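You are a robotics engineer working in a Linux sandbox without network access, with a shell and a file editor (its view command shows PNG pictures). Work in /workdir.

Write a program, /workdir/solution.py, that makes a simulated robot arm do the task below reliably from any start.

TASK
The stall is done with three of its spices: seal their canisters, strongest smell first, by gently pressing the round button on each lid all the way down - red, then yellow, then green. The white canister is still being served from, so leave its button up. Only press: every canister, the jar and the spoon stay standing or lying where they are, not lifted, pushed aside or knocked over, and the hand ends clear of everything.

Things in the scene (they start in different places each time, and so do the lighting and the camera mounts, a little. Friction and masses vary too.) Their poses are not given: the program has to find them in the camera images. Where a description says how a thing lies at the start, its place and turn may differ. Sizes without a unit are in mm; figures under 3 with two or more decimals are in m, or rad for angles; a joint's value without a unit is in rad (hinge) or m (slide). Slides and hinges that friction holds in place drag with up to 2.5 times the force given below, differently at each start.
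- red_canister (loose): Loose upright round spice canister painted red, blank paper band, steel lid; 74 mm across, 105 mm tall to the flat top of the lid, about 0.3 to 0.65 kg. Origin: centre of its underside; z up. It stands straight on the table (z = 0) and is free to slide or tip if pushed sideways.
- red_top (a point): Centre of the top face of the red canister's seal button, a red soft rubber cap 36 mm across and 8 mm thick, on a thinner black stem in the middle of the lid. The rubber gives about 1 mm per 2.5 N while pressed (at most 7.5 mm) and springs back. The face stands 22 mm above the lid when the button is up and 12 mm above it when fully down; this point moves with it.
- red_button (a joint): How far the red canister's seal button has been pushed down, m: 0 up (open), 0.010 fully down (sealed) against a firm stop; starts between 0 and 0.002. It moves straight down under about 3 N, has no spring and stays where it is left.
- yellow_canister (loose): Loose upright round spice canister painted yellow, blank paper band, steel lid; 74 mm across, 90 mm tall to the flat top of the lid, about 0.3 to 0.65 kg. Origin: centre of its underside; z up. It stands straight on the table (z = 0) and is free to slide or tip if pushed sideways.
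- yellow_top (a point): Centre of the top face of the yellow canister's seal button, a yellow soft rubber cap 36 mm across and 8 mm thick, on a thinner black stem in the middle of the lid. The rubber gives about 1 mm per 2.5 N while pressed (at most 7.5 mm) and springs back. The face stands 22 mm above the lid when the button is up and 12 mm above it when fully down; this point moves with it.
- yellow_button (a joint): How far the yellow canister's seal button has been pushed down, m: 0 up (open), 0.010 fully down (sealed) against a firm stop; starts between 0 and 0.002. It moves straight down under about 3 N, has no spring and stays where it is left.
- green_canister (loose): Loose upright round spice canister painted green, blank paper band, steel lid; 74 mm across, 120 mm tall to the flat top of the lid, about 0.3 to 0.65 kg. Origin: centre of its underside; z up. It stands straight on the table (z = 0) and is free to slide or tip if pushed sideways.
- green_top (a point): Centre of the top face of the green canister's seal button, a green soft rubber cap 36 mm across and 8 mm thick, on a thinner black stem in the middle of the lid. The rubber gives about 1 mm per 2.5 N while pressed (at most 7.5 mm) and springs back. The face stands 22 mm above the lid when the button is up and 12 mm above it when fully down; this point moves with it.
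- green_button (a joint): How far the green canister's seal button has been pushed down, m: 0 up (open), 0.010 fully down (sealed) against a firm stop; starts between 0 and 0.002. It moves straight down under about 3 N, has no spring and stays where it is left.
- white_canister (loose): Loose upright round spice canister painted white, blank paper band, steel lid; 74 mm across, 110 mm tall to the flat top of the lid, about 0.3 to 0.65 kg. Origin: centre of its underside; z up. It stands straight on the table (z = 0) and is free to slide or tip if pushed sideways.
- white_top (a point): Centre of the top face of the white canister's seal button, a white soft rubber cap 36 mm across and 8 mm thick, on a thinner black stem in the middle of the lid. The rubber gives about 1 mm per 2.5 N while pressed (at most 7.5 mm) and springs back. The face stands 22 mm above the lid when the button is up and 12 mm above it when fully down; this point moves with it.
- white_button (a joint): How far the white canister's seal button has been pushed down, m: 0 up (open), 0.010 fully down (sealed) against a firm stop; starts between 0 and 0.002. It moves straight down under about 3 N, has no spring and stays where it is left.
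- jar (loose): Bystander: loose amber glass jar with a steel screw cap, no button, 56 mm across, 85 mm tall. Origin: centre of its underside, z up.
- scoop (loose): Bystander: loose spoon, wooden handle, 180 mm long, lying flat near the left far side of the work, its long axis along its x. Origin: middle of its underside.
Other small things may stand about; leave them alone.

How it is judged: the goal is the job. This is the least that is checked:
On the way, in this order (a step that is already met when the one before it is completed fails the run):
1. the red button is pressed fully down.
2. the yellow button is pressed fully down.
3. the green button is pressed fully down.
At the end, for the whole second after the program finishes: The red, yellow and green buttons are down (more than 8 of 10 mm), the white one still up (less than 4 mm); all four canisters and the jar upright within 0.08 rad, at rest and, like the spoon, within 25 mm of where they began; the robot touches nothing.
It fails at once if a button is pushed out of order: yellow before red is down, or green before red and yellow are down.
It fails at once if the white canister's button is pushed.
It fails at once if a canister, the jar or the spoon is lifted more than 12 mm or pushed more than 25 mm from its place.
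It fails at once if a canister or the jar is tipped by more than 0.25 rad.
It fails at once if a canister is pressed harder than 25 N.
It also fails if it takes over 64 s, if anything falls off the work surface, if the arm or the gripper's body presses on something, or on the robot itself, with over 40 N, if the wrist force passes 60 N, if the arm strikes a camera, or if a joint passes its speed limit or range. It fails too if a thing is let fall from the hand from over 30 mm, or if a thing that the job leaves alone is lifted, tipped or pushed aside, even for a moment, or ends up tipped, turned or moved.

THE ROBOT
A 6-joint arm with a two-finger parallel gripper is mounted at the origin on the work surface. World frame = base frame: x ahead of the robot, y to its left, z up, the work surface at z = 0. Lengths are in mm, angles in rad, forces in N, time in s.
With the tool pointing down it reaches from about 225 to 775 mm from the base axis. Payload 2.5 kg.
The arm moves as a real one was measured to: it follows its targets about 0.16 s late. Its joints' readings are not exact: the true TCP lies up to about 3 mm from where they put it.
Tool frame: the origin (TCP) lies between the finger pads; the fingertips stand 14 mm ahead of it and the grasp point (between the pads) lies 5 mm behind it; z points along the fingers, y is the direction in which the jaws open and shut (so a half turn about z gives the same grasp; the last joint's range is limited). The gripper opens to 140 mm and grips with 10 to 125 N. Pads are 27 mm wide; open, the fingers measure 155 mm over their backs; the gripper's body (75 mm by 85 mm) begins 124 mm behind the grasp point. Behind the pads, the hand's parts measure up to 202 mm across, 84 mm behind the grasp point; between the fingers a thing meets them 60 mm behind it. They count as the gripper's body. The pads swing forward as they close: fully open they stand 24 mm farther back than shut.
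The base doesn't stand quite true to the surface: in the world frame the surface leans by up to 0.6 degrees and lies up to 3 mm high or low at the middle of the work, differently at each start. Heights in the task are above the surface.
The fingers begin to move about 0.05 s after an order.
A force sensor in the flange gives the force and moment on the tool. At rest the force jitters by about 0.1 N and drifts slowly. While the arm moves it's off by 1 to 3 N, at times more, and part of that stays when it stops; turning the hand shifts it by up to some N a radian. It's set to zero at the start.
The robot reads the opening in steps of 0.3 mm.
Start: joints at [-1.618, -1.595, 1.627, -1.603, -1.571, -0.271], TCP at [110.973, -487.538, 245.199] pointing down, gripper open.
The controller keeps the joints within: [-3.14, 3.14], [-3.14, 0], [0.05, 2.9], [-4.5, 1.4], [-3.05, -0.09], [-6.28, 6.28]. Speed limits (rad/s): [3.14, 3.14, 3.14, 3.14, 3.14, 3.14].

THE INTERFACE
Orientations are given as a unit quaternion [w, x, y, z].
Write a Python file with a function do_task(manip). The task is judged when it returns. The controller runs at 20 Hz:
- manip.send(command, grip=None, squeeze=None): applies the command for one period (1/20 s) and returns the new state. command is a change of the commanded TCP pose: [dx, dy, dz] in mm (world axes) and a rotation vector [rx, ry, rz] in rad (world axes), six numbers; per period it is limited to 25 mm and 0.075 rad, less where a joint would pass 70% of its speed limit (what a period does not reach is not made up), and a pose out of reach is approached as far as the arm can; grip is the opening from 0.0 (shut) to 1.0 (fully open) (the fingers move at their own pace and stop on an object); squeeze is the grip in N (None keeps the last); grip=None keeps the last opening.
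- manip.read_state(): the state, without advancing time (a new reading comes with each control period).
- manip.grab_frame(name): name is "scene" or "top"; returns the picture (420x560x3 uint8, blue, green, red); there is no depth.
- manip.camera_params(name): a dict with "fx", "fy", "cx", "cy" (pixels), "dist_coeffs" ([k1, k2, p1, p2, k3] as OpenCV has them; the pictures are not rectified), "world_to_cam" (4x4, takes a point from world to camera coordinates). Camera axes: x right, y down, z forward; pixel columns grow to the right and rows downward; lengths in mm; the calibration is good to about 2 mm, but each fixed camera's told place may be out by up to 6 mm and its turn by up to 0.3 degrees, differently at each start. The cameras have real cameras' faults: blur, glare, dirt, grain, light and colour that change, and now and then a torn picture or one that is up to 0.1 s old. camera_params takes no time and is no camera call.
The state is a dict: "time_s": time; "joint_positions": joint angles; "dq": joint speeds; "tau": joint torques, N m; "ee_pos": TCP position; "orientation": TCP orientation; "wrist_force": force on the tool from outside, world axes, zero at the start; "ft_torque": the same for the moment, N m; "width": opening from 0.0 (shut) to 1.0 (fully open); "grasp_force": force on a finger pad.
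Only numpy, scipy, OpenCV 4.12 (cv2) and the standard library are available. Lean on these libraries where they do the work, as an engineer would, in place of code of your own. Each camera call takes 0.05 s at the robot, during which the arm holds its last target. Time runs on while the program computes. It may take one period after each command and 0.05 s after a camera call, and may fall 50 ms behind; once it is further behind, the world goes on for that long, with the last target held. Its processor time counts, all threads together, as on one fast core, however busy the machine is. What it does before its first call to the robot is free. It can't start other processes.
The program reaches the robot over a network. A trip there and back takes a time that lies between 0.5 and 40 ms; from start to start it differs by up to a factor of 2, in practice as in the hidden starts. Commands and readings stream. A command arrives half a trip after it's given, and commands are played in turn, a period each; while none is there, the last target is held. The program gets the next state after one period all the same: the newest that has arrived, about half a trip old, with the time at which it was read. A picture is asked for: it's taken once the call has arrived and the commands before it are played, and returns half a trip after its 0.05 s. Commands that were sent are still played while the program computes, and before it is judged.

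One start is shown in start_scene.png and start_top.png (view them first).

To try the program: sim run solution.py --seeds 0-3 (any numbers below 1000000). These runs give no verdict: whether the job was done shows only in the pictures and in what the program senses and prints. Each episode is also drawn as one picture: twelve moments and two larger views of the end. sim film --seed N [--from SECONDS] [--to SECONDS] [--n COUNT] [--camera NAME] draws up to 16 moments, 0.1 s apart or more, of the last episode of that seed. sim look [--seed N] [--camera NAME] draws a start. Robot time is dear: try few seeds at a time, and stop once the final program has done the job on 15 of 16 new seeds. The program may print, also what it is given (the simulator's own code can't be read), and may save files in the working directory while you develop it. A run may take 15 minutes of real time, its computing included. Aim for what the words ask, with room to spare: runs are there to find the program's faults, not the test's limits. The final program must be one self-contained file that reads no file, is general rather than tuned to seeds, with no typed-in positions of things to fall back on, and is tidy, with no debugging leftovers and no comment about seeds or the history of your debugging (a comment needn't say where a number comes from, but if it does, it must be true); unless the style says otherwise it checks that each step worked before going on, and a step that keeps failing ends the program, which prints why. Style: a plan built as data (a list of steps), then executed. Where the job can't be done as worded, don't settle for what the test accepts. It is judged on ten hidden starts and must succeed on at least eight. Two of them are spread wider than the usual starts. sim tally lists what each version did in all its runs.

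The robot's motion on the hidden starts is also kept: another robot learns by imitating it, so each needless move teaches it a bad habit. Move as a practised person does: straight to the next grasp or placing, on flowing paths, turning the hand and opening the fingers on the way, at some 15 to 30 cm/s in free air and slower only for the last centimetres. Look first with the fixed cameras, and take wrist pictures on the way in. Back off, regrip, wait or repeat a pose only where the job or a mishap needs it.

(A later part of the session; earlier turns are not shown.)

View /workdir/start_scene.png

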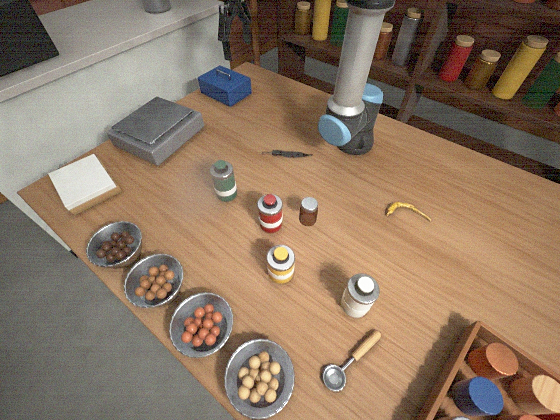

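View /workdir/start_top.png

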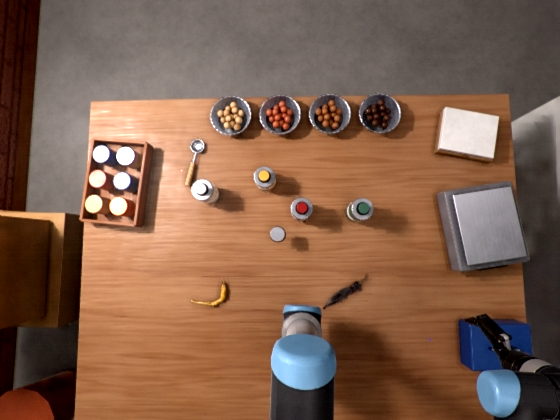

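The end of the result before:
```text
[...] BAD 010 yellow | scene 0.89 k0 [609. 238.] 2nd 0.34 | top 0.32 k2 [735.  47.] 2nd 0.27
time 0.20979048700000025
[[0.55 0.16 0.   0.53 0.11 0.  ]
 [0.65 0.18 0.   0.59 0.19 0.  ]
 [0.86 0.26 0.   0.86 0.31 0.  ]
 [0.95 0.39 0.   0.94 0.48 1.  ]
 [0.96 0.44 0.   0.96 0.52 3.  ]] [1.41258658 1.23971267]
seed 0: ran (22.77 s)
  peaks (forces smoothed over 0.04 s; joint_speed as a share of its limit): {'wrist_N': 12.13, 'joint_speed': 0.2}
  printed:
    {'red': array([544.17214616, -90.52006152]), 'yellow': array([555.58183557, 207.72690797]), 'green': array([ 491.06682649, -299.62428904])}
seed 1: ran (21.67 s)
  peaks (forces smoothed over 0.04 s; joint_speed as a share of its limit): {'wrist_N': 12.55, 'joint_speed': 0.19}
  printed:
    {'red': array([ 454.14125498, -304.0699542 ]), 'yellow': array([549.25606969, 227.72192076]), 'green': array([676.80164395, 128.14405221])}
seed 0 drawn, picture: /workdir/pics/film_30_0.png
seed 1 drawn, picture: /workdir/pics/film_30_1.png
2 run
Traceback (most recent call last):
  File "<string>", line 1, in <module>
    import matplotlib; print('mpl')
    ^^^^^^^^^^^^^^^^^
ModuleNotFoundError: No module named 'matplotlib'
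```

View /workdir/pics/film_30_0.png

```bash
cd /workdir; cat > lg.py <<'E'
import pickle,sys,numpy as np
np.set_printoptions(suppress=True,linewidth=200)
d=pickle.load(open('logs/l%03d.pkl'%int(sys.argv[1]),'rb'))
p=np.array(d['s0']['ee_pos'])
for i,(c,s) in enumerate(d['log']):
    p=p+c[:3]
    if len(sys.argv)>2 and not int(sys.argv[2])<=i<int(sys.argv[3]): continue
    print('%3d %.2f cmdz %.1f z %.1f'%(i,s['time_s'],p[2],s['ee_pos'][2]),(p-s['ee_pos'])[:2].round(1),'F',s['wrist_force'].round(1),'T',s['ft_torque'][:2].round(2),'w %.2f'%s['width'])
E
python3 lg.py 0 0 290
```

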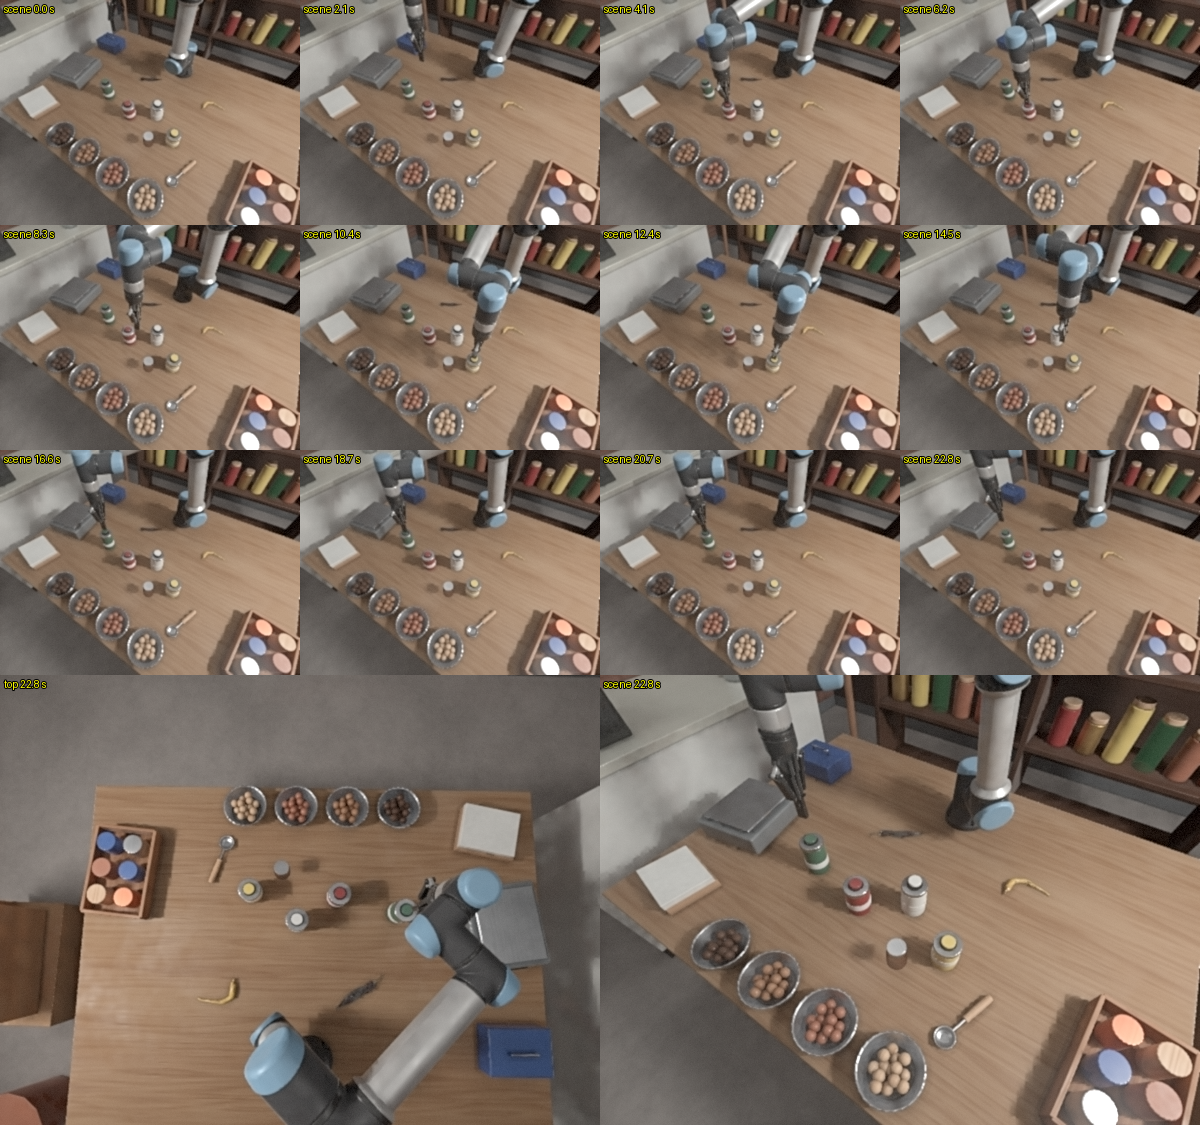

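```text
  0 0.42 cmdz 245.2 z 245.2 [1.4 0.8] F [-0.1  0.1 -0.1] T [0.01 0.  ] w 1.00
  1 0.47 cmdz 245.2 z 245.2 [3.  1.6] F [-0.2 -0.1 -0.2] T [-0.04  0.03] w 0.96
  2 0.53 cmdz 245.2 z 245.2 [6.3 3.4] F [-0.4  0.   0. ] T [-0.03  0.03] w 0.87
  3 0.57 cmdz 245.2 z 245.2 [10.5  5.6] F [-0.  -0.2  0.3] T [-0.05  0.07] w 0.78
  4 0.62 cmdz 245.2 z 245.2 [15.2  8.1] F [-0.3 -0.  -0.2] T [-0.06  0.09] w 0.69
  5 0.68 cmdz 245.2 z 245.1 [20.1 10.8] F [-1.1 -0.  -0.8] T [-0.06  0.11] w 0.60
  6 0.72 cmdz 245.2 z 245.1 [25.1 13.5] F [-1.5 -0.5 -2. ] T [-0.07  0.1 ] w 0.51
  7 0.78 cmdz 245.1 z 245.1 [30.2 16.2] F [-0.9  0.6 -1.7] T [-0.06  0.1 ] w 0.42
  8 0.82 cmdz 245.0 z 245.1 [34.1 18.5] F [-1.1  0.2 -0.5] T [-0.05  0.11] w 0.33
  9 0.88 cmdz 244.9 z 245.1 [36.7 19.9] F [-1.3  0.2 -0.3] T [-0.04  0.08] w 0.25
 10 0.93 cmdz 244.8 z 245.1 [38.1 20.8] F [-1.6  0.5 -1.1] T [-0.03  0.05] w 0.16
 11 0.97 cmdz 244.6 z 245.0 [38.9 21.4] F [ 0.7 -0.1  0.1] T [-0.04  0.03] w 0.07
 12 1.02 cmdz 244.3 z 244.9 [39.3 21.7] F [-0.9 -0.1  0.3] T [-0.01  0.01] w 0.00
 13 1.07 cmdz 244.0 z 244.8 [39.6 21.9] F [-1.2  1.2  0.5] T [0.01 0.02] w 0.00
 14 1.12 cmdz 243.5 z 244.6 [39.7 21.9] F [-0.1  0.4 -0.4] T [ 0.01 -0.  ] w 0.00
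 15 1.18 cmdz 243.0 z 244.4 [39.8 22. ] F [-1.6  0.5 -1.2] T [0.   0.01] w 0.00
 16 1.23 cmdz 242.4 z 244.0 [39.8 22. ] F [-1.3  0.4  0.5] T [ 0. -0.] w 0.00
 17 1.27 cmdz 241.6 z 243.6 [39.8 22. ] F [0.3 1.2 0.8] T [ 0.01 -0.02] w 0.00
 18 1.32 cmdz 240.8 z 243.1 [39.8 22. ] F [0.5 0.2 0.7] T [0. 0.] w 0.00
 19 1.38 cmdz 239.7 z 242.5 [39.8 22. ] F [0.6 0.9 0.8] T [ 0.   -0.01] w 0.00
 20 1.43 cmdz 238.5 z 241.7 [39.8 22.1] F [ 1.8  1.4 -0.7] T [ 0.   -0.01] w 0.00
 21 1.48 cmdz 237.0 z 240.9 [39.8 22. ] F [0.8 1.2 0.8] T [-0.01 -0.  ] w 0.00
 22 1.52 cmdz 235.3 z 239.9 [39.7 22. ] F [0.3 0.5 0.5] T [-0.   -0.01] w 0.00
 23 1.57 cmdz 233.3 z 238.7 [39.7 22. ] F [-0.5  1.3 -1.1] T [0.02 0.01] w 0.00
 24 1.62 cmdz 231.0 z 237.3 [39.6 21.9] F [-0.8  1.  -0.4] T [0.01 0.01] w 0.00
 25 1.68 cmdz 228.2 z 235.7 [39.4 21.9] F [-1.2  0.9  0.4] T [ 0. -0.] w 0.00
 26 1.73 cmdz 225.0 z 233.7 [39.2 21.8] F [-1.   0.2  0.2] T [ 0.01 -0.  ] w 0.00
 27 1.77 cmdz 221.1 z 231.5 [38.9 21.6] F [-1.2  0.9  0. ] T [0.01 0.  ] w 0.00
 28 1.82 cmdz 216.6 z 228.8 [38.5 21.4] F [0.1 1.1 1.9] T [ 0.02 -0.  ] w 0.00
 29 1.88 cmdz 211.0 z 225.6 [37.8 21. ] F [0.3 1.2 2.1] T [ 0.01 -0.02] w 0.00
 30 1.93 cmdz 204.3 z 221.9 [36.6 20.4] F [1.2 0.7 1.3] T [ 0.01 -0.02] w 0.00
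 31 1.98 cmdz 196.9 z 217.4 [34.1 19.1] F [-0.  1.  1.] T [ 0.02 -0.03] w 0.00
 32 2.02 cmdz 189.0 z 212.0 [30.  16.9] F [0.5 0.5 0.2] T [ 0.02 -0.07] w 0.00
 33 2.08 cmdz 180.8 z 205.7 [25.2 14.3] F [1.4 0.8 0.3] T [ 0.08 -0.09] w 0.00
 34 2.12 cmdz 172.6 z 198.8 [20.  11.4] F [-0.1  1.7  0.8] T [ 0.06 -0.1 ] w 0.00
 35 2.17 cmdz 165.5 z 191.3 [14.6  8.4] F [ 2.1  2.1 -0.2] T [ 0.09 -0.11] w 0.00
 36 2.23 cmdz 160.0 z 183.6 [9.9 5.8] F [2.9 2.2 0.3] T [ 0.07 -0.13] w 0.00
 37 2.27 cmdz 156.2 z 176.1 [6.2 3.6] F [1.6 1.  0.9] T [ 0.06 -0.1 ] w 0.00
 38 2.33 cmdz 154.0 z 169.3 [3.7 2.1] F [ 0.6  0.7 -0. ] T [ 0.05 -0.09] w 0.00
 39 2.38 cmdz 152.8 z 163.8 [2.1 1.1] F [0.6 1.4 0.2] T [ 0.04 -0.05] w 0.00
 40 2.42 cmdz 151.5 z 159.6 [1.2 0.6] F [ 0.1  0.4 -0. ] T [ 0.02 -0.04] w 0.00
 41 2.48 cmdz 150.2 z 156.6 [0.7 0.3] F [ 0.2  0.4 -0.6] T [ 0.   -0.01] w 0.00
 42 2.52 cmdz 149.0 z 154.3 [0.4 0.1] F [-0.3  1.   0.4] T [ 0.01 -0.02] w 0.00
 43 2.58 cmdz 147.8 z 152.6 [0.2 0.1] F [0.2 1.1 0.1] T [ 0. -0.] w 0.00
 44 2.62 cmdz 146.5 z 151.1 [0.1 0.1] F [0.2 1.1 0.4] T [0.01 0.01] w 0.00
 45 2.67 cmdz 146.1 z 149.7 [0.1 0. ] F [0.4 0.4 0.4] T [ 0.01 -0.  ] w 0.00
 46 2.73 cmdz 145.1 z 148.4 [ 0. -0.] F [-0.1  0.3 -0.2] T [ 0.02 -0.  ] w 0.00
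 47 2.77 cmdz 143.9 z 147.4 [ 0. -0.] F [-0.4  0.7  0.4] T [0.01 0.01] w 0.00
 48 2.83 cmdz 142.8 z 146.4 [0. 0.] F [0.1 0.8 0.3] T [0.03 0.01] w 0.00
 49 2.88 cmdz 141.8 z 145.4 [0. 0.] F [0.1 1.  0.4] T [-0.  0.] w 0.00
 50 2.92 cmdz 140.8 z 144.3 [-0.  0.] F [-0.6  0.5  0.3] T [ 0.04 -0.01] w 0.00
 51 2.98 cmdz 139.8 z 143.3 [-0.  0.] F [-0.8  0.5  0.4] T [-0.01  0.02] w 0.00
 52 3.02 cmdz 138.7 z 142.2 [-0.  0.] F [0.4 0.2 1.1] T [-0. -0.] w 0.00
 53 3.08 cmdz 137.9 z 141.2 [-0.  0.] F [-0.1  0.6  0.8] T [-0.01  0.01] w 0.00
 54 3.12 cmdz 136.9 z 140.2 [-0. -0.] F [0.  0.8 1.5] T [0.07 0.05] w 0.00
 55 3.17 cmdz 136.0 z 139.3 [-0.  0.] F [-0.3  1.4  3.7] T [0.31 0.31] w 0.00
 56 3.23 cmdz 135.6 z 138.4 [-0.  0.] F [-0.6  2.2  5.6] T [0.52 0.51] w 0.00
 57 3.27 cmdz 135.4 z 137.6 [-0.  0.] F [-1.2  2.5  7. ] T [0.68 0.67] w 0.00
 58 3.33 cmdz 135.2 z 137.0 [-0.  0.] F [-2.   2.6  7.2] T [0.66 0.69] w 0.00
 59 3.38 cmdz 134.8 z 136.5 [-0.  0.] F [-2.2  2.7  7.1] T [0.67 0.7 ] w 0.00
 60 3.42 cmdz 134.3 z 136.1 [-0.  0.] F [-1.9  3.   7.4] T [0.7 0.7] w 0.00
 61 3.48 cmdz 134.0 z 135.7 [-0.  0.] F [-1.7  2.7  7.6] T [0.7  0.74] w 0.00
 62 3.52 cmdz 133.6 z 135.3 [-0.  0.] F [-1.7  3.   7.1] T [0.71 0.74] w 0.00
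 63 3.58 cmdz 133.2 z 134.9 [-0.  0.] F [-1.2  3.   6.9] T [0.7  0.73] w 0.00
 64 3.62 cmdz 132.7 z 134.5 [-0.  0.] F [-1.2  2.8  6.5] T [0.72 0.72] w 0.00
 65 3.67 cmdz 132.2 z 134.1 [-0.  0.] F [-1.8  2.7  6.7] T [0.72 0.78] w 0.00
 66 3.73 cmdz 131.7 z 133.7 [-0.  0.] F [-1.4  3.2  6.3] T [0.73 0.78] w 0.00
 67 3.77 cmdz 131.2 z 133.2 [-0.  0.] F [-1.8  3.4  6.2] T [0.72 0.77] w 0.00
 68 3.83 cmdz 130.7 z 132.8 [-0.  0.] F [-1.9  3.4  5.9] T [0.74 0.77] w 0.00
 69 3.88 cmdz 130.1 z 132.3 [-0.  0.] F [-2.2  3.5  6.4] T [0.72 0.78] w 0.00
 70 3.92 cmdz 129.8 z 131.8 [-0.  0.] F [-2.   2.9  7. ] T [0.72 0.78] w 0.00
 71 3.98 cmdz 129.4 z 131.3 [-0.  0.] F [-2.4  2.9  6.9] T [0.71 0.79] w 0.00
 72 4.03 cmdz 129.0 z 130.8 [-0.  0.] F [-3.   2.7  6.9] T [0.71 0.79] w 0.00
 73 4.08 cmdz 128.5 z 130.4 [-0.  0.] F [-2.3  3.3  6.6] T [0.7 0.8] w 0.00
 74 4.12 cmdz 128.0 z 130.0 [-0.   0.1] F [-2.3  2.7  6.5] T [0.7  0.82] w 0.00
 75 4.17 cmdz 127.5 z 129.5 [-0.  0.] F [-2.1  2.9  6.9] T [0.71 0.81] w 0.00
 76 4.22 cmdz 127.2 z 129.1 [-0.  0.] F [-2.1  2.5  6.4] T [0.72 0.83] w 0.00
 77 4.28 cmdz 126.6 z 128.6 [-0.  0.] F [-2.2  2.8  7.4] T [0.75 0.87] w 0.00
 78 4.33 cmdz 126.4 z 128.2 [-0.   0.1] F [-3.   3.2  8.6] T [0.85 0.97] w 0.00
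 79 4.38 cmdz 126.3 z 127.8 [-0.   0.1] F [-3.2  3.6  9.4] T [0.95 1.05] w 0.00
 80 4.42 cmdz 126.3 z 127.5 [-0.   0.1] F [-3.6  3.  10.1] T [1.01 1.1 ] w 0.00
 81 4.47 cmdz 126.2 z 127.3 [-0.   0.1] F [-3.7  3.3 10.5] T [1.06 1.17] w 0.00
 82 4.53 cmdz 126.2 z 127.1 [-0.   0.1] F [-3.3  3.5 10.7] T [1.11 1.22] w 0.00
 83 4.58 cmdz 126.1 z 127.1 [-0.1  0.1] F [-3.   3.3 11. ] T [1.01 1.11] w 0.00
 84 4.62 cmdz 126.1 z 127.0 [-0.1  0.1] F [-3.3  3.1 11.2] T [1.03 1.11] w 0.00
 85 4.67 cmdz 126.1 z 126.9 [-0.1  0.1] F [-3.6  3.1 11.2] T [1.04 1.14] w 0.00
 86 4.72 cmdz 126.1 z 126.9 [-0.1  0.1] F [-3.5  3.4 11.4] T [1.06 1.15] w 0.00
 87 4.78 cmdz 126.1 z 126.9 [-0.1  0.1] F [-3.6  3.6 11.8] T [1.04 1.15] w 0.00
 88 4.83 cmdz 126.2 z 126.8 [-0.1  0.1] F [-3.5  3.6 11.5] T [1.06 1.15] w 0.00
 89 4.88 cmdz 126.1 z 126.8 [-0.1  0.1] F [-3.5  3.6 11.7] T [1.05 1.17] w 0.00
 90 4.92 cmdz 126.2 z 126.9 [-0.1  0.1] F [-3.6  3.5 11.6] T [1.07 1.16] w 0.00
 91 4.97 cmdz 126.1 z 126.9 [-0.1  0.1] F [-3.6  3.3 11.6] T [1.06 1.16] w 0.00
 92 5.03 cmdz 126.2 z 126.9 [-0.1  0.1] F [-3.6  3.4 11.6] T [1.05 1.16] w 0.00
 93 5.08 cmdz 126.2 z 126.9 [-0.1  0.1] F [-3.5  3.5 11.6] T [1.05 1.16] w 0.00
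 94 5.12 cmdz 126.2 z 126.9 [-0.1  0.1] F [-3.5  3.4 11.7] T [1.05 1.15] w 0.00
 95 5.17 cmdz 126.2 z 126.9 [-0.1  0.1] F [-3.6  3.4 11.6] T [1.05 1.16] w 0.00
 96 5.22 cmdz 126.2 z 126.9 [-0.1  0.1] F [-3.5  3.4 11.7] T [1.05 1.15] w 0.00
 97 5.28 cmdz 126.2 z 126.9 [-0.1  0.1] F [-3.3  3.5 11.8] T [1.05 1.16] w 0.00
 98 5.33 cmdz 126.2 z 126.9 [-0.1  0.1] F [-3.6  3.4 11.8] T [1.04 1.16] w 0.00
 99 5.38 cmdz 126.3 z 126.9 [-0.1  0.1] F [-3.5  3.4 11.4] T [1.04 1.16] w 0.00
100 5.42 cmdz 126.2 z 126.9 [-0.1  0.1] F [-3.4  3.4 11.5] T [1.03 1.13] w 0.00
101 5.47 cmdz 126.2 z 127.0 [-0.1  0.1] F [-3.7  3.4 11.5] T [1.04 1.14] w 0.00
102 5.53 cmdz 126.2 z 126.9 [-0.1  0.1] F [-3.4  3.3 11.7] T [1.04 1.14] w 0.00
103 5.58 cmdz 126.2 z 126.9 [-0.1  0.1] F [-3.6  3.3 11.7] T [1.02 1.13] w 0.00
104 5.62 cmdz 126.2 z 126.9 [-0.1  0.1] F [-3.5  3.4 11.7] T [1.03 1.14] w 0.00
105 5.67 cmdz 126.3 z 126.9 [-0.1  0.1] F [-3.4  3.5 11.7] T [1.02 1.14] w 0.00
106 5.72 cmdz 126.3 z 127.0 [-0.1  0.1] F [-3.6  3.4 11.8] T [1.03 1.13] w 0.00
107 5.78 cmdz 126.3 z 127.0 [-0.1  0.1] F [-3.7  3.5 11.7] T [1.03 1.13] w 0.00
108 5.83 cmdz 126.3 z 127.0 [-0.1  0.1] F [-3.4  3.  11.8] T [1.03 1.13] w 0.00
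109 5.88 cmdz 126.3 z 127.0 [-0.1  0.1] F [-3.7  3.1 11.6] T [1.03 1.15] w 0.00
110 5.92 cmdz 126.3 z 127.0 [-0.1  0.1] F [-3.7  3.4 11.4] T [1.   1.13] w 0.00
111 5.97 cmdz 126.2 z 127.0 [-0.1  0.1] F [-3.8  3.4 11.6] T [1.01 1.11] w 0.00
112 6.03 cmdz 126.3 z 127.0 [-0.1  0.1] F [-3.7  3.3 11.4] T [1.01 1.13] w 0.00
113 6.08 cmdz 126.2 z 127.0 [-0.1  0.1] F [-3.7  3.3 11.8] T [1.03 1.13] w 0.00
114 6.12 cmdz 126.3 z 127.0 [-0.1  0.1] F [-3.5  3.4 11.6] T [1.02 1.14] w 0.00
115 6.17 cmdz 126.3 z 127.0 [-0.1  0.1] F [-3.8  3.4 11.6] T [1.01 1.14] w 0.00
116 6.22 cmdz 126.3 z 127.0 [-0.1  0.1] F [-3.5  3.5 11.7] T [1.02 1.13] w 0.00
117 6.28 cmdz 126.3 z 127.0 [-0.1  0.1] F [-3.7  3.3 11.8] T [1.01 1.13] w 0.00
118 6.33 cmdz 126.3 z 127.0 [-0.1  0.1] F [-3.6  3.4 11.6] T [1.03 1.15] w 0.00
119 6.38 cmdz 126.3 z 127.0 [-0.1  0.1] F [-3.9  3.5 11.7] T [1.02 1.12] w 0.00
120 6.42 cmdz 126.3 z 127.0 [-0.1  0.1] F [-3.6  3.5 11.7] T [1.02 1.13] w 0.00
121 6.47 cmdz 126.3 z 127.0 [-0.1  0.1] F [-3.6  3.5 11.7] T [1.02 1.13] w 0.00
122 6.53 cmdz 126.3 z 127.0 [-0.1  0.1] F [-3.6  3.2 11.5] T [1.03 1.14] w 0.00
123 6.58 cmdz 126.3 z 127.0 [-0.1  0.1] F [-4.   3.5 11.7] T [1.01 1.13] w 0.00
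124 6.62 cmdz 126.3 z 127.0 [-0.1  0.1] F [-3.6  3.7 11.7] T [1.03 1.12] w 0.00
125 6.67 cmdz 127.1 z 127.0 [-0.1  0.1] F [-3.6  3.3 11.4] T [1.02 1.11] w 0.00
126 6.72 cmdz 129.3 z 127.1 [-0.1  0.1] F [-3.5  3.  11.5] T [0.97 1.08] w 0.00
127 6.78 cmdz 133.0 z 127.5 [-0.1  0.1] F [-3.2  3.1 10.1] T [0.9 1. ] w 0.00
128 6.83 cmdz 136.4 z 128.5 [-0.   0.1] F [-2.1  2.8  6.7] T [0.61 0.71] w 0.00
129 6.88 cmdz 138.3 z 130.4 [-0.  0.] F [-0.1  1.2  2.5] T [0.2  0.28] w 0.00
130 6.92 cmdz 140.5 z 132.7 [0.  0.1] F [ 0.4  1.  -0.6] T [ 0.02 -0.01] w 0.00
131 6.97 cmdz 144.2 z 135.0 [0.1 0.8] F [0.4 1.  0.1] T [ 0.03 -0.01] w 0.00
132 7.03 cmdz 149.3 z 137.4 [0.5 2.7] F [ 0.5  0.  -0.4] T [0.01 0.  ] w 0.00
133 7.08 cmdz 155.3 z 140.3 [1.2 6.3] F [-0.1 -0.2 -0.5] T [-0.02  0.01] w 0.00
134 7.12 cmdz 161.4 z 144.0 [ 2.1 11.5] F [-0.6  0.1  0.1] T [-0.06  0.03] w 0.00
135 7.17 cmdz 167.5 z 148.6 [ 3.3 17.9] F [-0.9 -0.2 -1.3] T [-0.12  0.02] w 0.00
136 7.22 cmdz 173.2 z 153.8 [ 4.4 24.8] F [-0.2 -1.8 -1.7] T [-0.12  0.03] w 0.00
137 7.28 cmdz 178.2 z 159.5 [ 5.5 31.1] F [ 0.5 -2.  -0.8] T [-0.14  0.03] w 0.00
138 7.33 cmdz 182.5 z 165.1 [ 6.2 35.8] F [-0.8 -1.9  0.2] T [-0.12  0.02] w 0.00
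139 7.38 cmdz 186.1 z 170.6 [ 6.6 38.9] F [-0.5 -1.3  0.5] T [-0.09  0.02] w 0.00
140 7.42 cmdz 189.3 z 175.6 [ 6.9 40.8] F [-0.3 -0.7  0.1] T [-0.04  0.01] w 0.00
141 7.47 cmdz 192.0 z 180.0 [ 7.  42.1] F [ 0.3 -0.4  1.8] T [-0.01  0.02] w 0.00
142 7.53 cmdz 194.4 z 184.0 [ 7.1 42.8] F [-1.  -1.1 -0.2] T [0.01 0.01] w 0.00
143 7.58 cmdz 196.5 z 187.4 [ 7.1 43.3] F [-0.5 -0.4  0.4] T [-0.01  0.  ] w 0.00
144 7.62 cmdz 198.4 z 190.4 [ 7.2 43.7] F [-0.4 -0.7 -0.4] T [ 0.01 -0.01] w 0.00
145 7.67 cmdz 200.0 z 193.0 [ 7.2 43.9] F [ 0.5 -1.6  0.2] T [0.01 0.  ] w 0.00
146 7.72 cmdz 201.4 z 195.3 [ 7.2 44.1] F [ 0.9 -0.7  0.8] T [-0.01  0.01] w 0.00
147 7.78 cmdz 202.6 z 197.3 [ 7.3 44.2] F [ 0.1 -0.7  1. ] T [0.02 0.01] w 0.00
148 7.83 cmdz 203.6 z 199.0 [ 7.3 44.3] F [-1.3  1.6  1.9] T [0.02 0.01] w 0.00
149 7.88 cmdz 204.5 z 200.6 [ 7.3 44.4] F [ 0.3  0.5 -0.2] T [0.01 0.01] w 0.00
150 7.92 cmdz 205.2 z 201.9 [ 7.3 44.4] F [-0.4 -1.1  1. ] T [ 0.03 -0.  ] w 0.00
151 7.97 cmdz 205.7 z 203.0 [ 7.3 44.5] F [0.7 0.8 1.1] T [0.01 0.02] w 0.00
152 8.03 cmdz 206.1 z 203.9 [ 7.3 44.5] F [-0.6  1.6  0.6] T [ 0.03 -0.  ] w 0.00
153 8.07 cmdz 206.3 z 204.7 [ 7.3 44.6] F [-1.   1.7  0.8] T [ 0.02 -0.01] w 0.00
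154 8.12 cmdz 206.4 z 205.3 [ 7.3 44.6] F [ 1.4  0.1 -0. ] T [ 0.01 -0.  ] w 0.00
155 8.18 cmdz 206.4 z 205.8 [ 7.3 44.6] F [ 0.2 -0.4  0.6] T [0.01 0.  ] w 0.00
156 8.22 cmdz 206.1 z 206.0 [ 7.3 44.6] F [-0.2  0.9 -0.4] T [0.01 0.01] w 0.00
157 8.28 cmdz 205.8 z 206.2 [ 7.3 44.7] F [-0.5 -0.4  0.7] T [0.01 0.01] w 0.00
158 8.32 cmdz 205.3 z 206.2 [ 7.3 44.7] F [-0.5  0.9  0.1] T [0.02 0.02] w 0.00
159 8.38 cmdz 204.6 z 206.0 [ 7.3 44.7] F [0.3 0.1 2.1] T [-0.   -0.01] w 0.00
160 8.43 cmdz 203.8 z 205.7 [ 7.3 44.7] F [-0.  -0.4  0.3] T [ 0.02 -0.  ] w 0.00
161 8.47 cmdz 202.7 z 205.3 [ 7.3 44.7] F [ 1.   0.4 -1. ] T [0.   0.01] w 0.00
162 8.53 cmdz 201.6 z 204.7 [ 7.3 44.6] F [-0.2  0.3 -0.7] T [0.01 0.01] w 0.00
163 8.57 cmdz 200.2 z 203.9 [ 7.3 44.6] F [ 1.   0.2 -1. ] T [0.02 0.01] w 0.00
164 8.62 cmdz 198.6 z 203.0 [ 7.3 44.6] F [0.5 1.4 0.5] T [-0.01  0.01] w 0.00
165 8.68 cmdz 196.7 z 201.8 [ 7.3 44.5] F [-0.4 -0.6 -1.1] T [0.01 0.01] w 0.00
166 8.72 cmdz 194.7 z 200.5 [ 7.3 44.4] F [ 0.4 -0.  -0.8] T [ 0.03 -0.01] w 0.00
167 8.78 cmdz 192.3 z 199.0 [ 7.3 44.3] F [ 0.5 -0.1  0. ] T [0.03 0.01] w 0.00
168 8.82 cmdz 189.6 z 197.2 [ 7.2 44.2] F [ 0.1 -1.5  0. ] T [0.02 0.02] w 0.00
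169 8.88 cmdz 186.5 z 195.2 [ 7.2 44. ] F [-0.  -0.6  0.1] T [ 0.02 -0.  ] w 0.00
170 8.93 cmdz 182.9 z 192.9 [ 7.1 43.7] F [-0.5  0.5 -0.8] T [ 0.02 -0.  ] w 0.00
171 8.97 cmdz 178.7 z 190.3 [ 7.1 43.3] F [-0.5 -0.2  0.1] T [0.02 0.02] w 0.00
172 9.03 cmdz 173.6 z 187.2 [ 6.9 42.7] F [-0.2 -1.3 -0.5] T [0.01 0.  ] w 0.00
173 9.07 cmdz 168.0 z 183.7 [ 6.6 40.9] F [-0.3 -0.8 -0.2] T [0.02 0.01] w 0.00
174 9.12 cmdz 162.0 z 179.6 [ 6.  37.2] F [-0.3  0.6  1.6] T [ 0.06 -0.  ] w 0.00
175 9.18 cmdz 155.9 z 174.9 [ 5.  31.9] F [0.9 1.1 0.4] T [ 0.09 -0.01] w 0.00
176 9.22 cmdz 150.0 z 169.6 [ 4.  25.4] F [1.9 1.4 0.7] T [ 0.14 -0.03] w 0.00
177 9.28 cmdz 144.9 z 163.9 [ 2.9 18.6] F [-0.   1.9 -0. ] T [ 0.17 -0.01] w 0.00
178 9.32 cmdz 141.1 z 158.1 [ 1.9 12.3] F [-0.1  1.4  0.7] T [ 0.15 -0.02] w 0.00
179 9.38 cmdz 139.0 z 152.6 [1.2 7.5] F [-0.3 -0.2 -0.4] T [ 0.15 -0.02] w 0.00
180 9.43 cmdz 137.8 z 147.8 [0.8 4.3] F [ 0.1  0.8 -0.5] T [ 0.12 -0.  ] w 0.00
181 9.47 cmdz 136.5 z 144.1 [0.5 2.4] F [ 0.4  0.4 -0.3] T [0.08 0.  ] w 0.00
182 9.53 cmdz 135.2 z 141.3 [0.3 1.3] F [-0.2  1.   0.1] T [0.06 0.01] w 0.00
183 9.57 cmdz 134.0 z 139.2 [0.2 0.7] F [0.5 1.5 1.1] T [0.04 0.  ] w 0.00
184 9.62 cmdz 132.8 z 137.5 [0.1 0.4] F [0.3 0.3 1.3] T [-0. -0.] w 0.00
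185 9.68 cmdz 131.5 z 136.0 [0.1 0.2] F [1.  0.6 0.3] T [ 0.03 -0.02] w 0.00
186 9.72 cmdz 130.9 z 134.6 [0.  0.1] F [0.5 0.4 0.8] T [0.01 0.01] w 0.00
187 9.78 cmdz 129.9 z 133.3 [0.  0.1] F [-0.9  0.3  1.1] T [-0.    0.03] w 0.00
188 9.82 cmdz 128.9 z 132.3 [0. 0.] F [-0.1  0.4  0.8] T [ 0.01 -0.  ] w 0.00
189 9.88 cmdz 127.7 z 131.3 [0. 0.] F [-0.4  0.4  0.4] T [0.01 0.02] w 0.00
190 9.93 cmdz 126.6 z 130.2 [0. 0.] F [-0.6  0.4  0.3] T [ 0. -0.] w 0.00
191 9.97 cmdz 125.4 z 129.2 [-0.  0.] F [-0.4  0.2 -0.3] T [0.02 0.01] w 0.00
192 10.03 cmdz 124.2 z 128.1 [-0.  0.] F [0.1 0.2 0.3] T [0.   0.02] w 0.00
193 10.07 cmdz 123.3 z 127.0 [-0.  0.] F [0.8 0.1 0.7] T [0.01 0.  ] w 0.00
194 10.12 cmdz 122.3 z 125.9 [-0.  0.] F [0.5 0.3 1.2] T [0.01 0.02] w 0.00
195 10.18 cmdz 121.3 z 124.8 [0. 0.] F [0.9 0.5 1.8] T [0.01 0.04] w 0.00
196 10.22 cmdz 120.4 z 123.8 [-0. -0.] F [-0.2 -0.1  3.2] T [-0.02  0.37] w 0.00
197 10.28 cmdz 119.8 z 122.9 [-0. -0.] F [-0.7 -0.6  3.7] T [-0.06  0.46] w 0.00
198 10.32 cmdz 119.2 z 122.0 [-0. -0.] F [-0.7 -0.3  4.2] T [-0.05  0.47] w 0.00
199 10.38 cmdz 118.5 z 121.2 [-0. -0.] F [-0.6  0.   3.9] T [-0.05  0.46] w 0.00
200 10.43 cmdz 117.6 z 120.4 [-0. -0.] F [-0.9  0.2  4.3] T [-0.05  0.48] w 0.00
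201 10.47 cmdz 116.9 z 119.7 [-0. -0.] F [-0.4  0.5  4. ] T [-0.06  0.51] w 0.00
202 10.53 cmdz 116.2 z 118.9 [-0. -0.] F [-1.   0.5  4.1] T [-0.06  0.53] w 0.00
203 10.57 cmdz 115.4 z 118.2 [-0. -0.] F [-1.   0.5  3.5] T [-0.04  0.54] w 0.00
204 10.62 cmdz 114.5 z 117.4 [-0. -0.] F [-0.3  0.   2.9] T [-0.06  0.53] w 0.00
205 10.68 cmdz 113.6 z 116.7 [-0. -0.] F [-1.3 -0.   3.6] T [-0.05  0.54] w 0.00
206 10.72 cmdz 112.9 z 115.9 [-0. -0.] F [-1.  -0.2  3.4] T [-0.05  0.56] w 0.00
207 10.78 cmdz 112.1 z 115.0 [-0. -0.] F [-1.4  0.1  3.9] T [-0.08  0.55] w 0.00
208 10.82 cmdz 111.4 z 114.2 [-0. -0.] F [-1.   0.7  4. ] T [-0.06  0.58] w 0.00
209 10.88 cmdz 110.7 z 113.5 [-0. -0.] F [-1.2  0.4  5.8] T [-0.09  0.77] w 0.00
210 10.93 cmdz 110.3 z 112.8 [-0. -0.] F [-2.  -0.1  7. ] T [-0.11  1.01] w 0.00
211 10.97 cmdz 110.1 z 112.2 [-0.1 -0. ] F [-2.5  0.1  9.1] T [-0.16  1.19] w 0.00
212 11.03 cmdz 110.1 z 111.7 [-0.1 -0.1] F [-2.5  0.3  9.7] T [-0.13  1.19] w 0.00
213 11.07 cmdz 110.0 z 111.4 [-0.1 -0.1] F [-3.   0.2 10.6] T [-0.19  1.32] w 0.00
214 11.12 cmdz 110.0 z 111.1 [-0.1 -0.1] F [-3.1  0.1 10.6] T [-0.19  1.41] w 0.00
215 11.18 cmdz 109.8 z 111.0 [-0.2 -0.1] F [-3.  -0.1 11.2] T [-0.18  1.32] w 0.00
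216 11.22 cmdz 109.9 z 110.9 [-0.2 -0.1] F [-3.3 -0.4 11.3] T [-0.2   1.38] w 0.00
217 11.28 cmdz 109.8 z 110.8 [-0.2 -0.1] F [-3.5 -0.3 11.5] T [-0.2   1.39] w 0.00
218 11.32 cmdz 109.8 z 110.8 [-0.2 -0.1] F [-3.2 -0.5 11.6] T [-0.2   1.42] w 0.00
219 11.38 cmdz 109.8 z 110.7 [-0.2 -0.1] F [-3.  -0.4 11.8] T [-0.21  1.45] w 0.00
220 11.43 cmdz 109.8 z 110.7 [-0.2 -0.1] F [-3.2 -0.3 11.8] T [-0.21  1.45] w 0.00
221 11.47 cmdz 109.8 z 110.7 [-0.2 -0.1] F [-3.4 -0.7 11.9] T [-0.22  1.46] w 0.00
222 11.53 cmdz 109.8 z 110.7 [-0.2 -0.1] F [-3.4 -0.4 11.9] T [-0.22  1.47] w 0.00
223 11.57 cmdz 109.8 z 110.7 [-0.2 -0.1] F [-3.2 -0.6 11.9] T [-0.21  1.47] w 0.00
224 11.62 cmdz 109.8 z 110.7 [-0.2 -0.1] F [-3.4 -0.6 11.8] T [-0.22  1.47] w 0.00
225 11.68 cmdz 109.8 z 110.7 [-0.2 -0.1] F [-3.2 -0.7 12. ] T [-0.22  1.46] w 0.00
226 11.72 cmdz 109.8 z 110.7 [-0.2 -0.1] F [-3.4 -0.6 12.1] T [-0.22  1.46] w 0.00
227 11.78 cmdz 109.8 z 110.7 [-0.2 -0.1] F [-3.2 -0.4 11.9] T [-0.22  1.45] w 0.00
228 11.82 cmdz 109.8 z 110.7 [-0.2 -0.1] F [-3.3 -0.7 11.8] T [-0.19  1.46] w 0.00
229 11.88 cmdz 109.8 z 110.7 [-0.2 -0.1] F [-3.3 -0.6 11.9] T [-0.21  1.45] w 0.00
230 11.93 cmdz 109.8 z 110.7 [-0.2 -0.1] F [-3.3 -0.7 12. ] T [-0.22  1.46] w 0.00
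231 11.97 cmdz 109.8 z 110.7 [-0.2 -0.1] F [-3.5 -0.7 11.8] T [-0.21  1.46] w 0.00
232 12.03 cmdz 109.8 z 110.7 [-0.2 -0.1] F [-3.3 -0.8 11.8] T [-0.22  1.47] w 0.00
233 12.07 cmdz 109.8 z 110.7 [-0.2 -0.1] F [-3.4 -0.7 11.9] T [-0.22  1.47] w 0.00
234 12.12 cmdz 109.8 z 110.7 [-0.2 -0.1] F [-3.1 -0.8 11.9] T [-0.22  1.48] w 0.00
235 12.18 cmdz 109.8 z 110.7 [-0.2 -0.1] F [-3.5 -0.8 11.9] T [-0.21  1.49] w 0.00
236 12.22 cmdz 109.8 z 110.7 [-0.2 -0.1] F [-3.3 -0.8 12.1] T [-0.23  1.47] w 0.00
237 12.28 cmdz 109.8 z 110.7 [-0.2 -0.1] F [-3.3 -0.8 11.9] T [-0.22  1.47] w 0.00
238 12.32 cmdz 109.8 z 110.7 [-0.2 -0.1] F [-3.2 -0.6 12. ] T [-0.23  1.46] w 0.00
239 12.38 cmdz 109.8 z 110.7 [-0.2 -0.1] F [-3.3 -0.8 11.8] T [-0.22  1.46] w 0.00
240 12.43 cmdz 109.8 z 110.7 [-0.2 -0.1] F [-3.4 -0.7 12. ] T [-0.23  1.47] w 0.00
241 12.47 cmdz 109.8 z 110.7 [-0.2 -0.1] F [-3.4 -0.7 12.1] T [-0.21  1.49] w 0.00
242 12.53 cmdz 109.8 z 110.7 [-0.2 -0.1] F [-3.4 -0.8 12. ] T [-0.22  1.47] w 0.00
243 12.57 cmdz 109.8 z 110.7 [-0.2 -0.1] F [-3.4 -0.6 12.2] T [-0.22  1.47] w 0.00
244 12.62 cmdz 109.9 z 110.7 [-0.2 -0.1] F [-3.3 -0.6 12.1] T [-0.22  1.47] w 0.00
245 12.68 cmdz 109.9 z 110.7 [-0.2 -0.1] F [-3.2 -0.5 12.2] T [-0.22  1.48] w 0.00
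246 12.72 cmdz 109.9 z 110.7 [-0.2 -0.1] F [-3.5 -0.6 11.9] T [-0.22  1.44] w 0.00
247 12.78 cmdz 109.9 z 110.7 [-0.2 -0.1] F [-3.4 -0.5 11.9] T [-0.22  1.43] w 0.00
248 12.82 cmdz 109.9 z 110.7 [-0.2 -0.1] F [-3.6 -0.4 12. ] T [-0.21  1.44] w 0.00
249 12.88 cmdz 109.9 z 110.7 [-0.2 -0.1] F [-3.4 -0.4 11.9] T [-0.22  1.47] w 0.00
250 12.93 cmdz 109.9 z 110.7 [-0.2 -0.1] F [-3.4 -0.8 12. ] T [-0.21  1.45] w 0.00
251 12.97 cmdz 109.9 z 110.7 [-0.2 -0.1] F [-3.3 -0.7 11.8] T [-0.21  1.44] w 0.00
252 13.03 cmdz 109.8 z 110.7 [-0.2 -0.1] F [-3.6 -0.5 12. ] T [-0.22  1.44] w 0.00
253 13.07 cmdz 109.9 z 110.7 [-0.2 -0.1] F [-3.5 -0.3 12.1] T [-0.21  1.44] w 0.00
254 13.12 cmdz 109.9 z 110.7 [-0.2 -0.1] F [-3.3 -0.5 12.1] T [-0.22  1.44] w 0.00
255 13.18 cmdz 109.9 z 110.7 [-0.2 -0.1] F [-3.5 -0.6 11.8] T [-0.22  1.45] w 0.00
256 13.22 cmdz 109.9 z 110.7 [-0.2 -0.1] F [-3.5 -0.6 11.8] T [-0.22  1.43] w 0.00
257 13.28 cmdz 109.8 z 110.8 [-0.2 -0.1] F [-3.6 -0.6 11.9] T [-0.22  1.43] w 0.00
258 13.32 cmdz 109.9 z 110.7 [-0.2 -0.1] F [-3.3 -0.5 11.9] T [-0.23  1.47] w 0.00
259 13.38 cmdz 109.9 z 110.7 [-0.2 -0.1] F [-3.4 -0.4 12.1] T [-0.22  1.45] w 0.00
260 13.43 cmdz 109.9 z 110.7 [-0.2 -0.1] F [-3.3 -0.6 11.9] T [-0.21  1.43] w 0.00
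261 13.47 cmdz 109.9 z 110.7 [-0.2 -0.1] F [-3.5 -0.6 12.1] T [-0.21  1.44] w 0.00
262 13.53 cmdz 109.9 z 110.7 [-0.2 -0.1] F [-3.3 -0.5 12. ] T [-0.22  1.45] w 0.00
263 13.57 cmdz 109.9 z 110.7 [-0.2 -0.1] F [-3.5 -0.5 12.1] T [-0.22  1.44] w 0.00
264 13.62 cmdz 109.9 z 110.7 [-0.2 -0.1] F [-3.1 -0.5 12.1] T [-0.22  1.45] w 0.00
265 13.68 cmdz 109.9 z 110.7 [-0.2 -0.1] F [-3.4 -0.6 12.1] T [-0.21  1.44] w 0.00
266 13.72 cmdz 110.7 z 110.8 [-0.2 -0.1] F [-3.4 -0.4 11.9] T [-0.2   1.43] w 0.00
267 13.78 cmdz 112.9 z 110.8 [-0.2 -0.1] F [-3.  -0.4 11.4] T [-0.19  1.38] w 0.00
268 13.82 cmdz 116.6 z 111.2 [-0.2 -0.1] F [-2.4 -0.2  9.7] T [-0.18  1.26] w 0.00
269 13.88 cmdz 120.0 z 112.2 [-0.1 -0.1] F [-1.6  0.2  7.2] T [-0.09  0.86] w 0.00
270 13.93 cmdz 121.9 z 114.1 [-0.1 -0. ] F [-0.8  0.6  2.2] T [-0.    0.33] w 0.00
271 13.97 cmdz 124.0 z 116.3 [-0. -0.] F [0.4 0.9 0.1] T [0.01 0.01] w 0.00
272 14.03 cmdz 127.5 z 118.6 [ 0.2 -0.2] F [ 0.2  0.2 -0.7] T [0.02 0.  ] w 0.00
273 14.07 cmdz 132.7 z 121.0 [ 0.7 -0.6] F [ 0.3  0.9 -0.4] T [0.03 0.01] w 0.00
274 14.12 cmdz 139.3 z 123.8 [ 2.  -1.5] F [ 0.1  0.8 -0.9] T [0.04 0.02] w 0.00
275 14.18 cmdz 147.1 z 127.5 [ 4.3 -3.3] F [0.9 1.  0. ] T [0.06 0.03] w 0.00
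276 14.22 cmdz 155.0 z 132.4 [ 7.5 -5.8] F [-0.3  0.9  0.4] T [0.08 0.07] w 0.00
277 14.28 cmdz 162.5 z 138.4 [11.2 -8.7] F [-1.4  0.8  0.1] T [0.09 0.08] w 0.00
278 14.32 cmdz 169.4 z 145.2 [ 15.2 -12. ] F [-1.   1.4  0.1] T [0.1  0.09] w 0.00
279 14.38 cmdz 175.7 z 152.4 [ 19.6 -15.6] F [-1.3  0.9 -0. ] T [0.12 0.09] w 0.00
280 14.43 cmdz 181.0 z 159.5 [ 23.9 -19.1] F [-0.1  1.4 -0.9] T [0.12 0.1 ] w 0.00
281 14.47 cmdz 185.1 z 166.3 [ 27.3 -21.9] F [-1.7  2.6 -0.2] T [0.09 0.1 ] w 0.00
282 14.53 cmdz 188.0 z 172.5 [ 29.7 -23.9] F [-1.2  2.1 -0. ] T [0.07 0.07] w 0.00
283 14.57 cmdz 190.0 z 177.9 [ 31.3 -25.2] F [-1.   2.4  0.3] T [0.06 0.06] w 0.00
284 14.62 cmdz 191.0 z 182.3 [ 32.4 -26.1] F [0.1 2.  1. ] T [0.06 0.04] w 0.00
285 14.68 cmdz 191.1 z 185.7 [ 33.1 -26.7] F [1.  1.3 0.5] T [0.04 0.04] w 0.00
286 14.72 cmdz 190.1 z 188.1 [ 33.3 -26.8] F [-0.6  0.6  0.7] T [0.03 0.02] w 0.00
287 14.78 cmdz 188.2 z 189.5 [ 32.2 -25.9] F [ 1.2  0.9 -0.1] T [0.04 0.01] w 0.00
288 14.82 cmdz 185.5 z 189.9 [ 29.6 -23.9] F [0.8 0.6 0.9] T [-0.01 -0.02] w 0.00
289 14.88 cmdz 182.1 z 189.3 [ 26. -21.] F [ 0.7 -0.1  1.6] T [-0.02 -0.05] w 0.00
```

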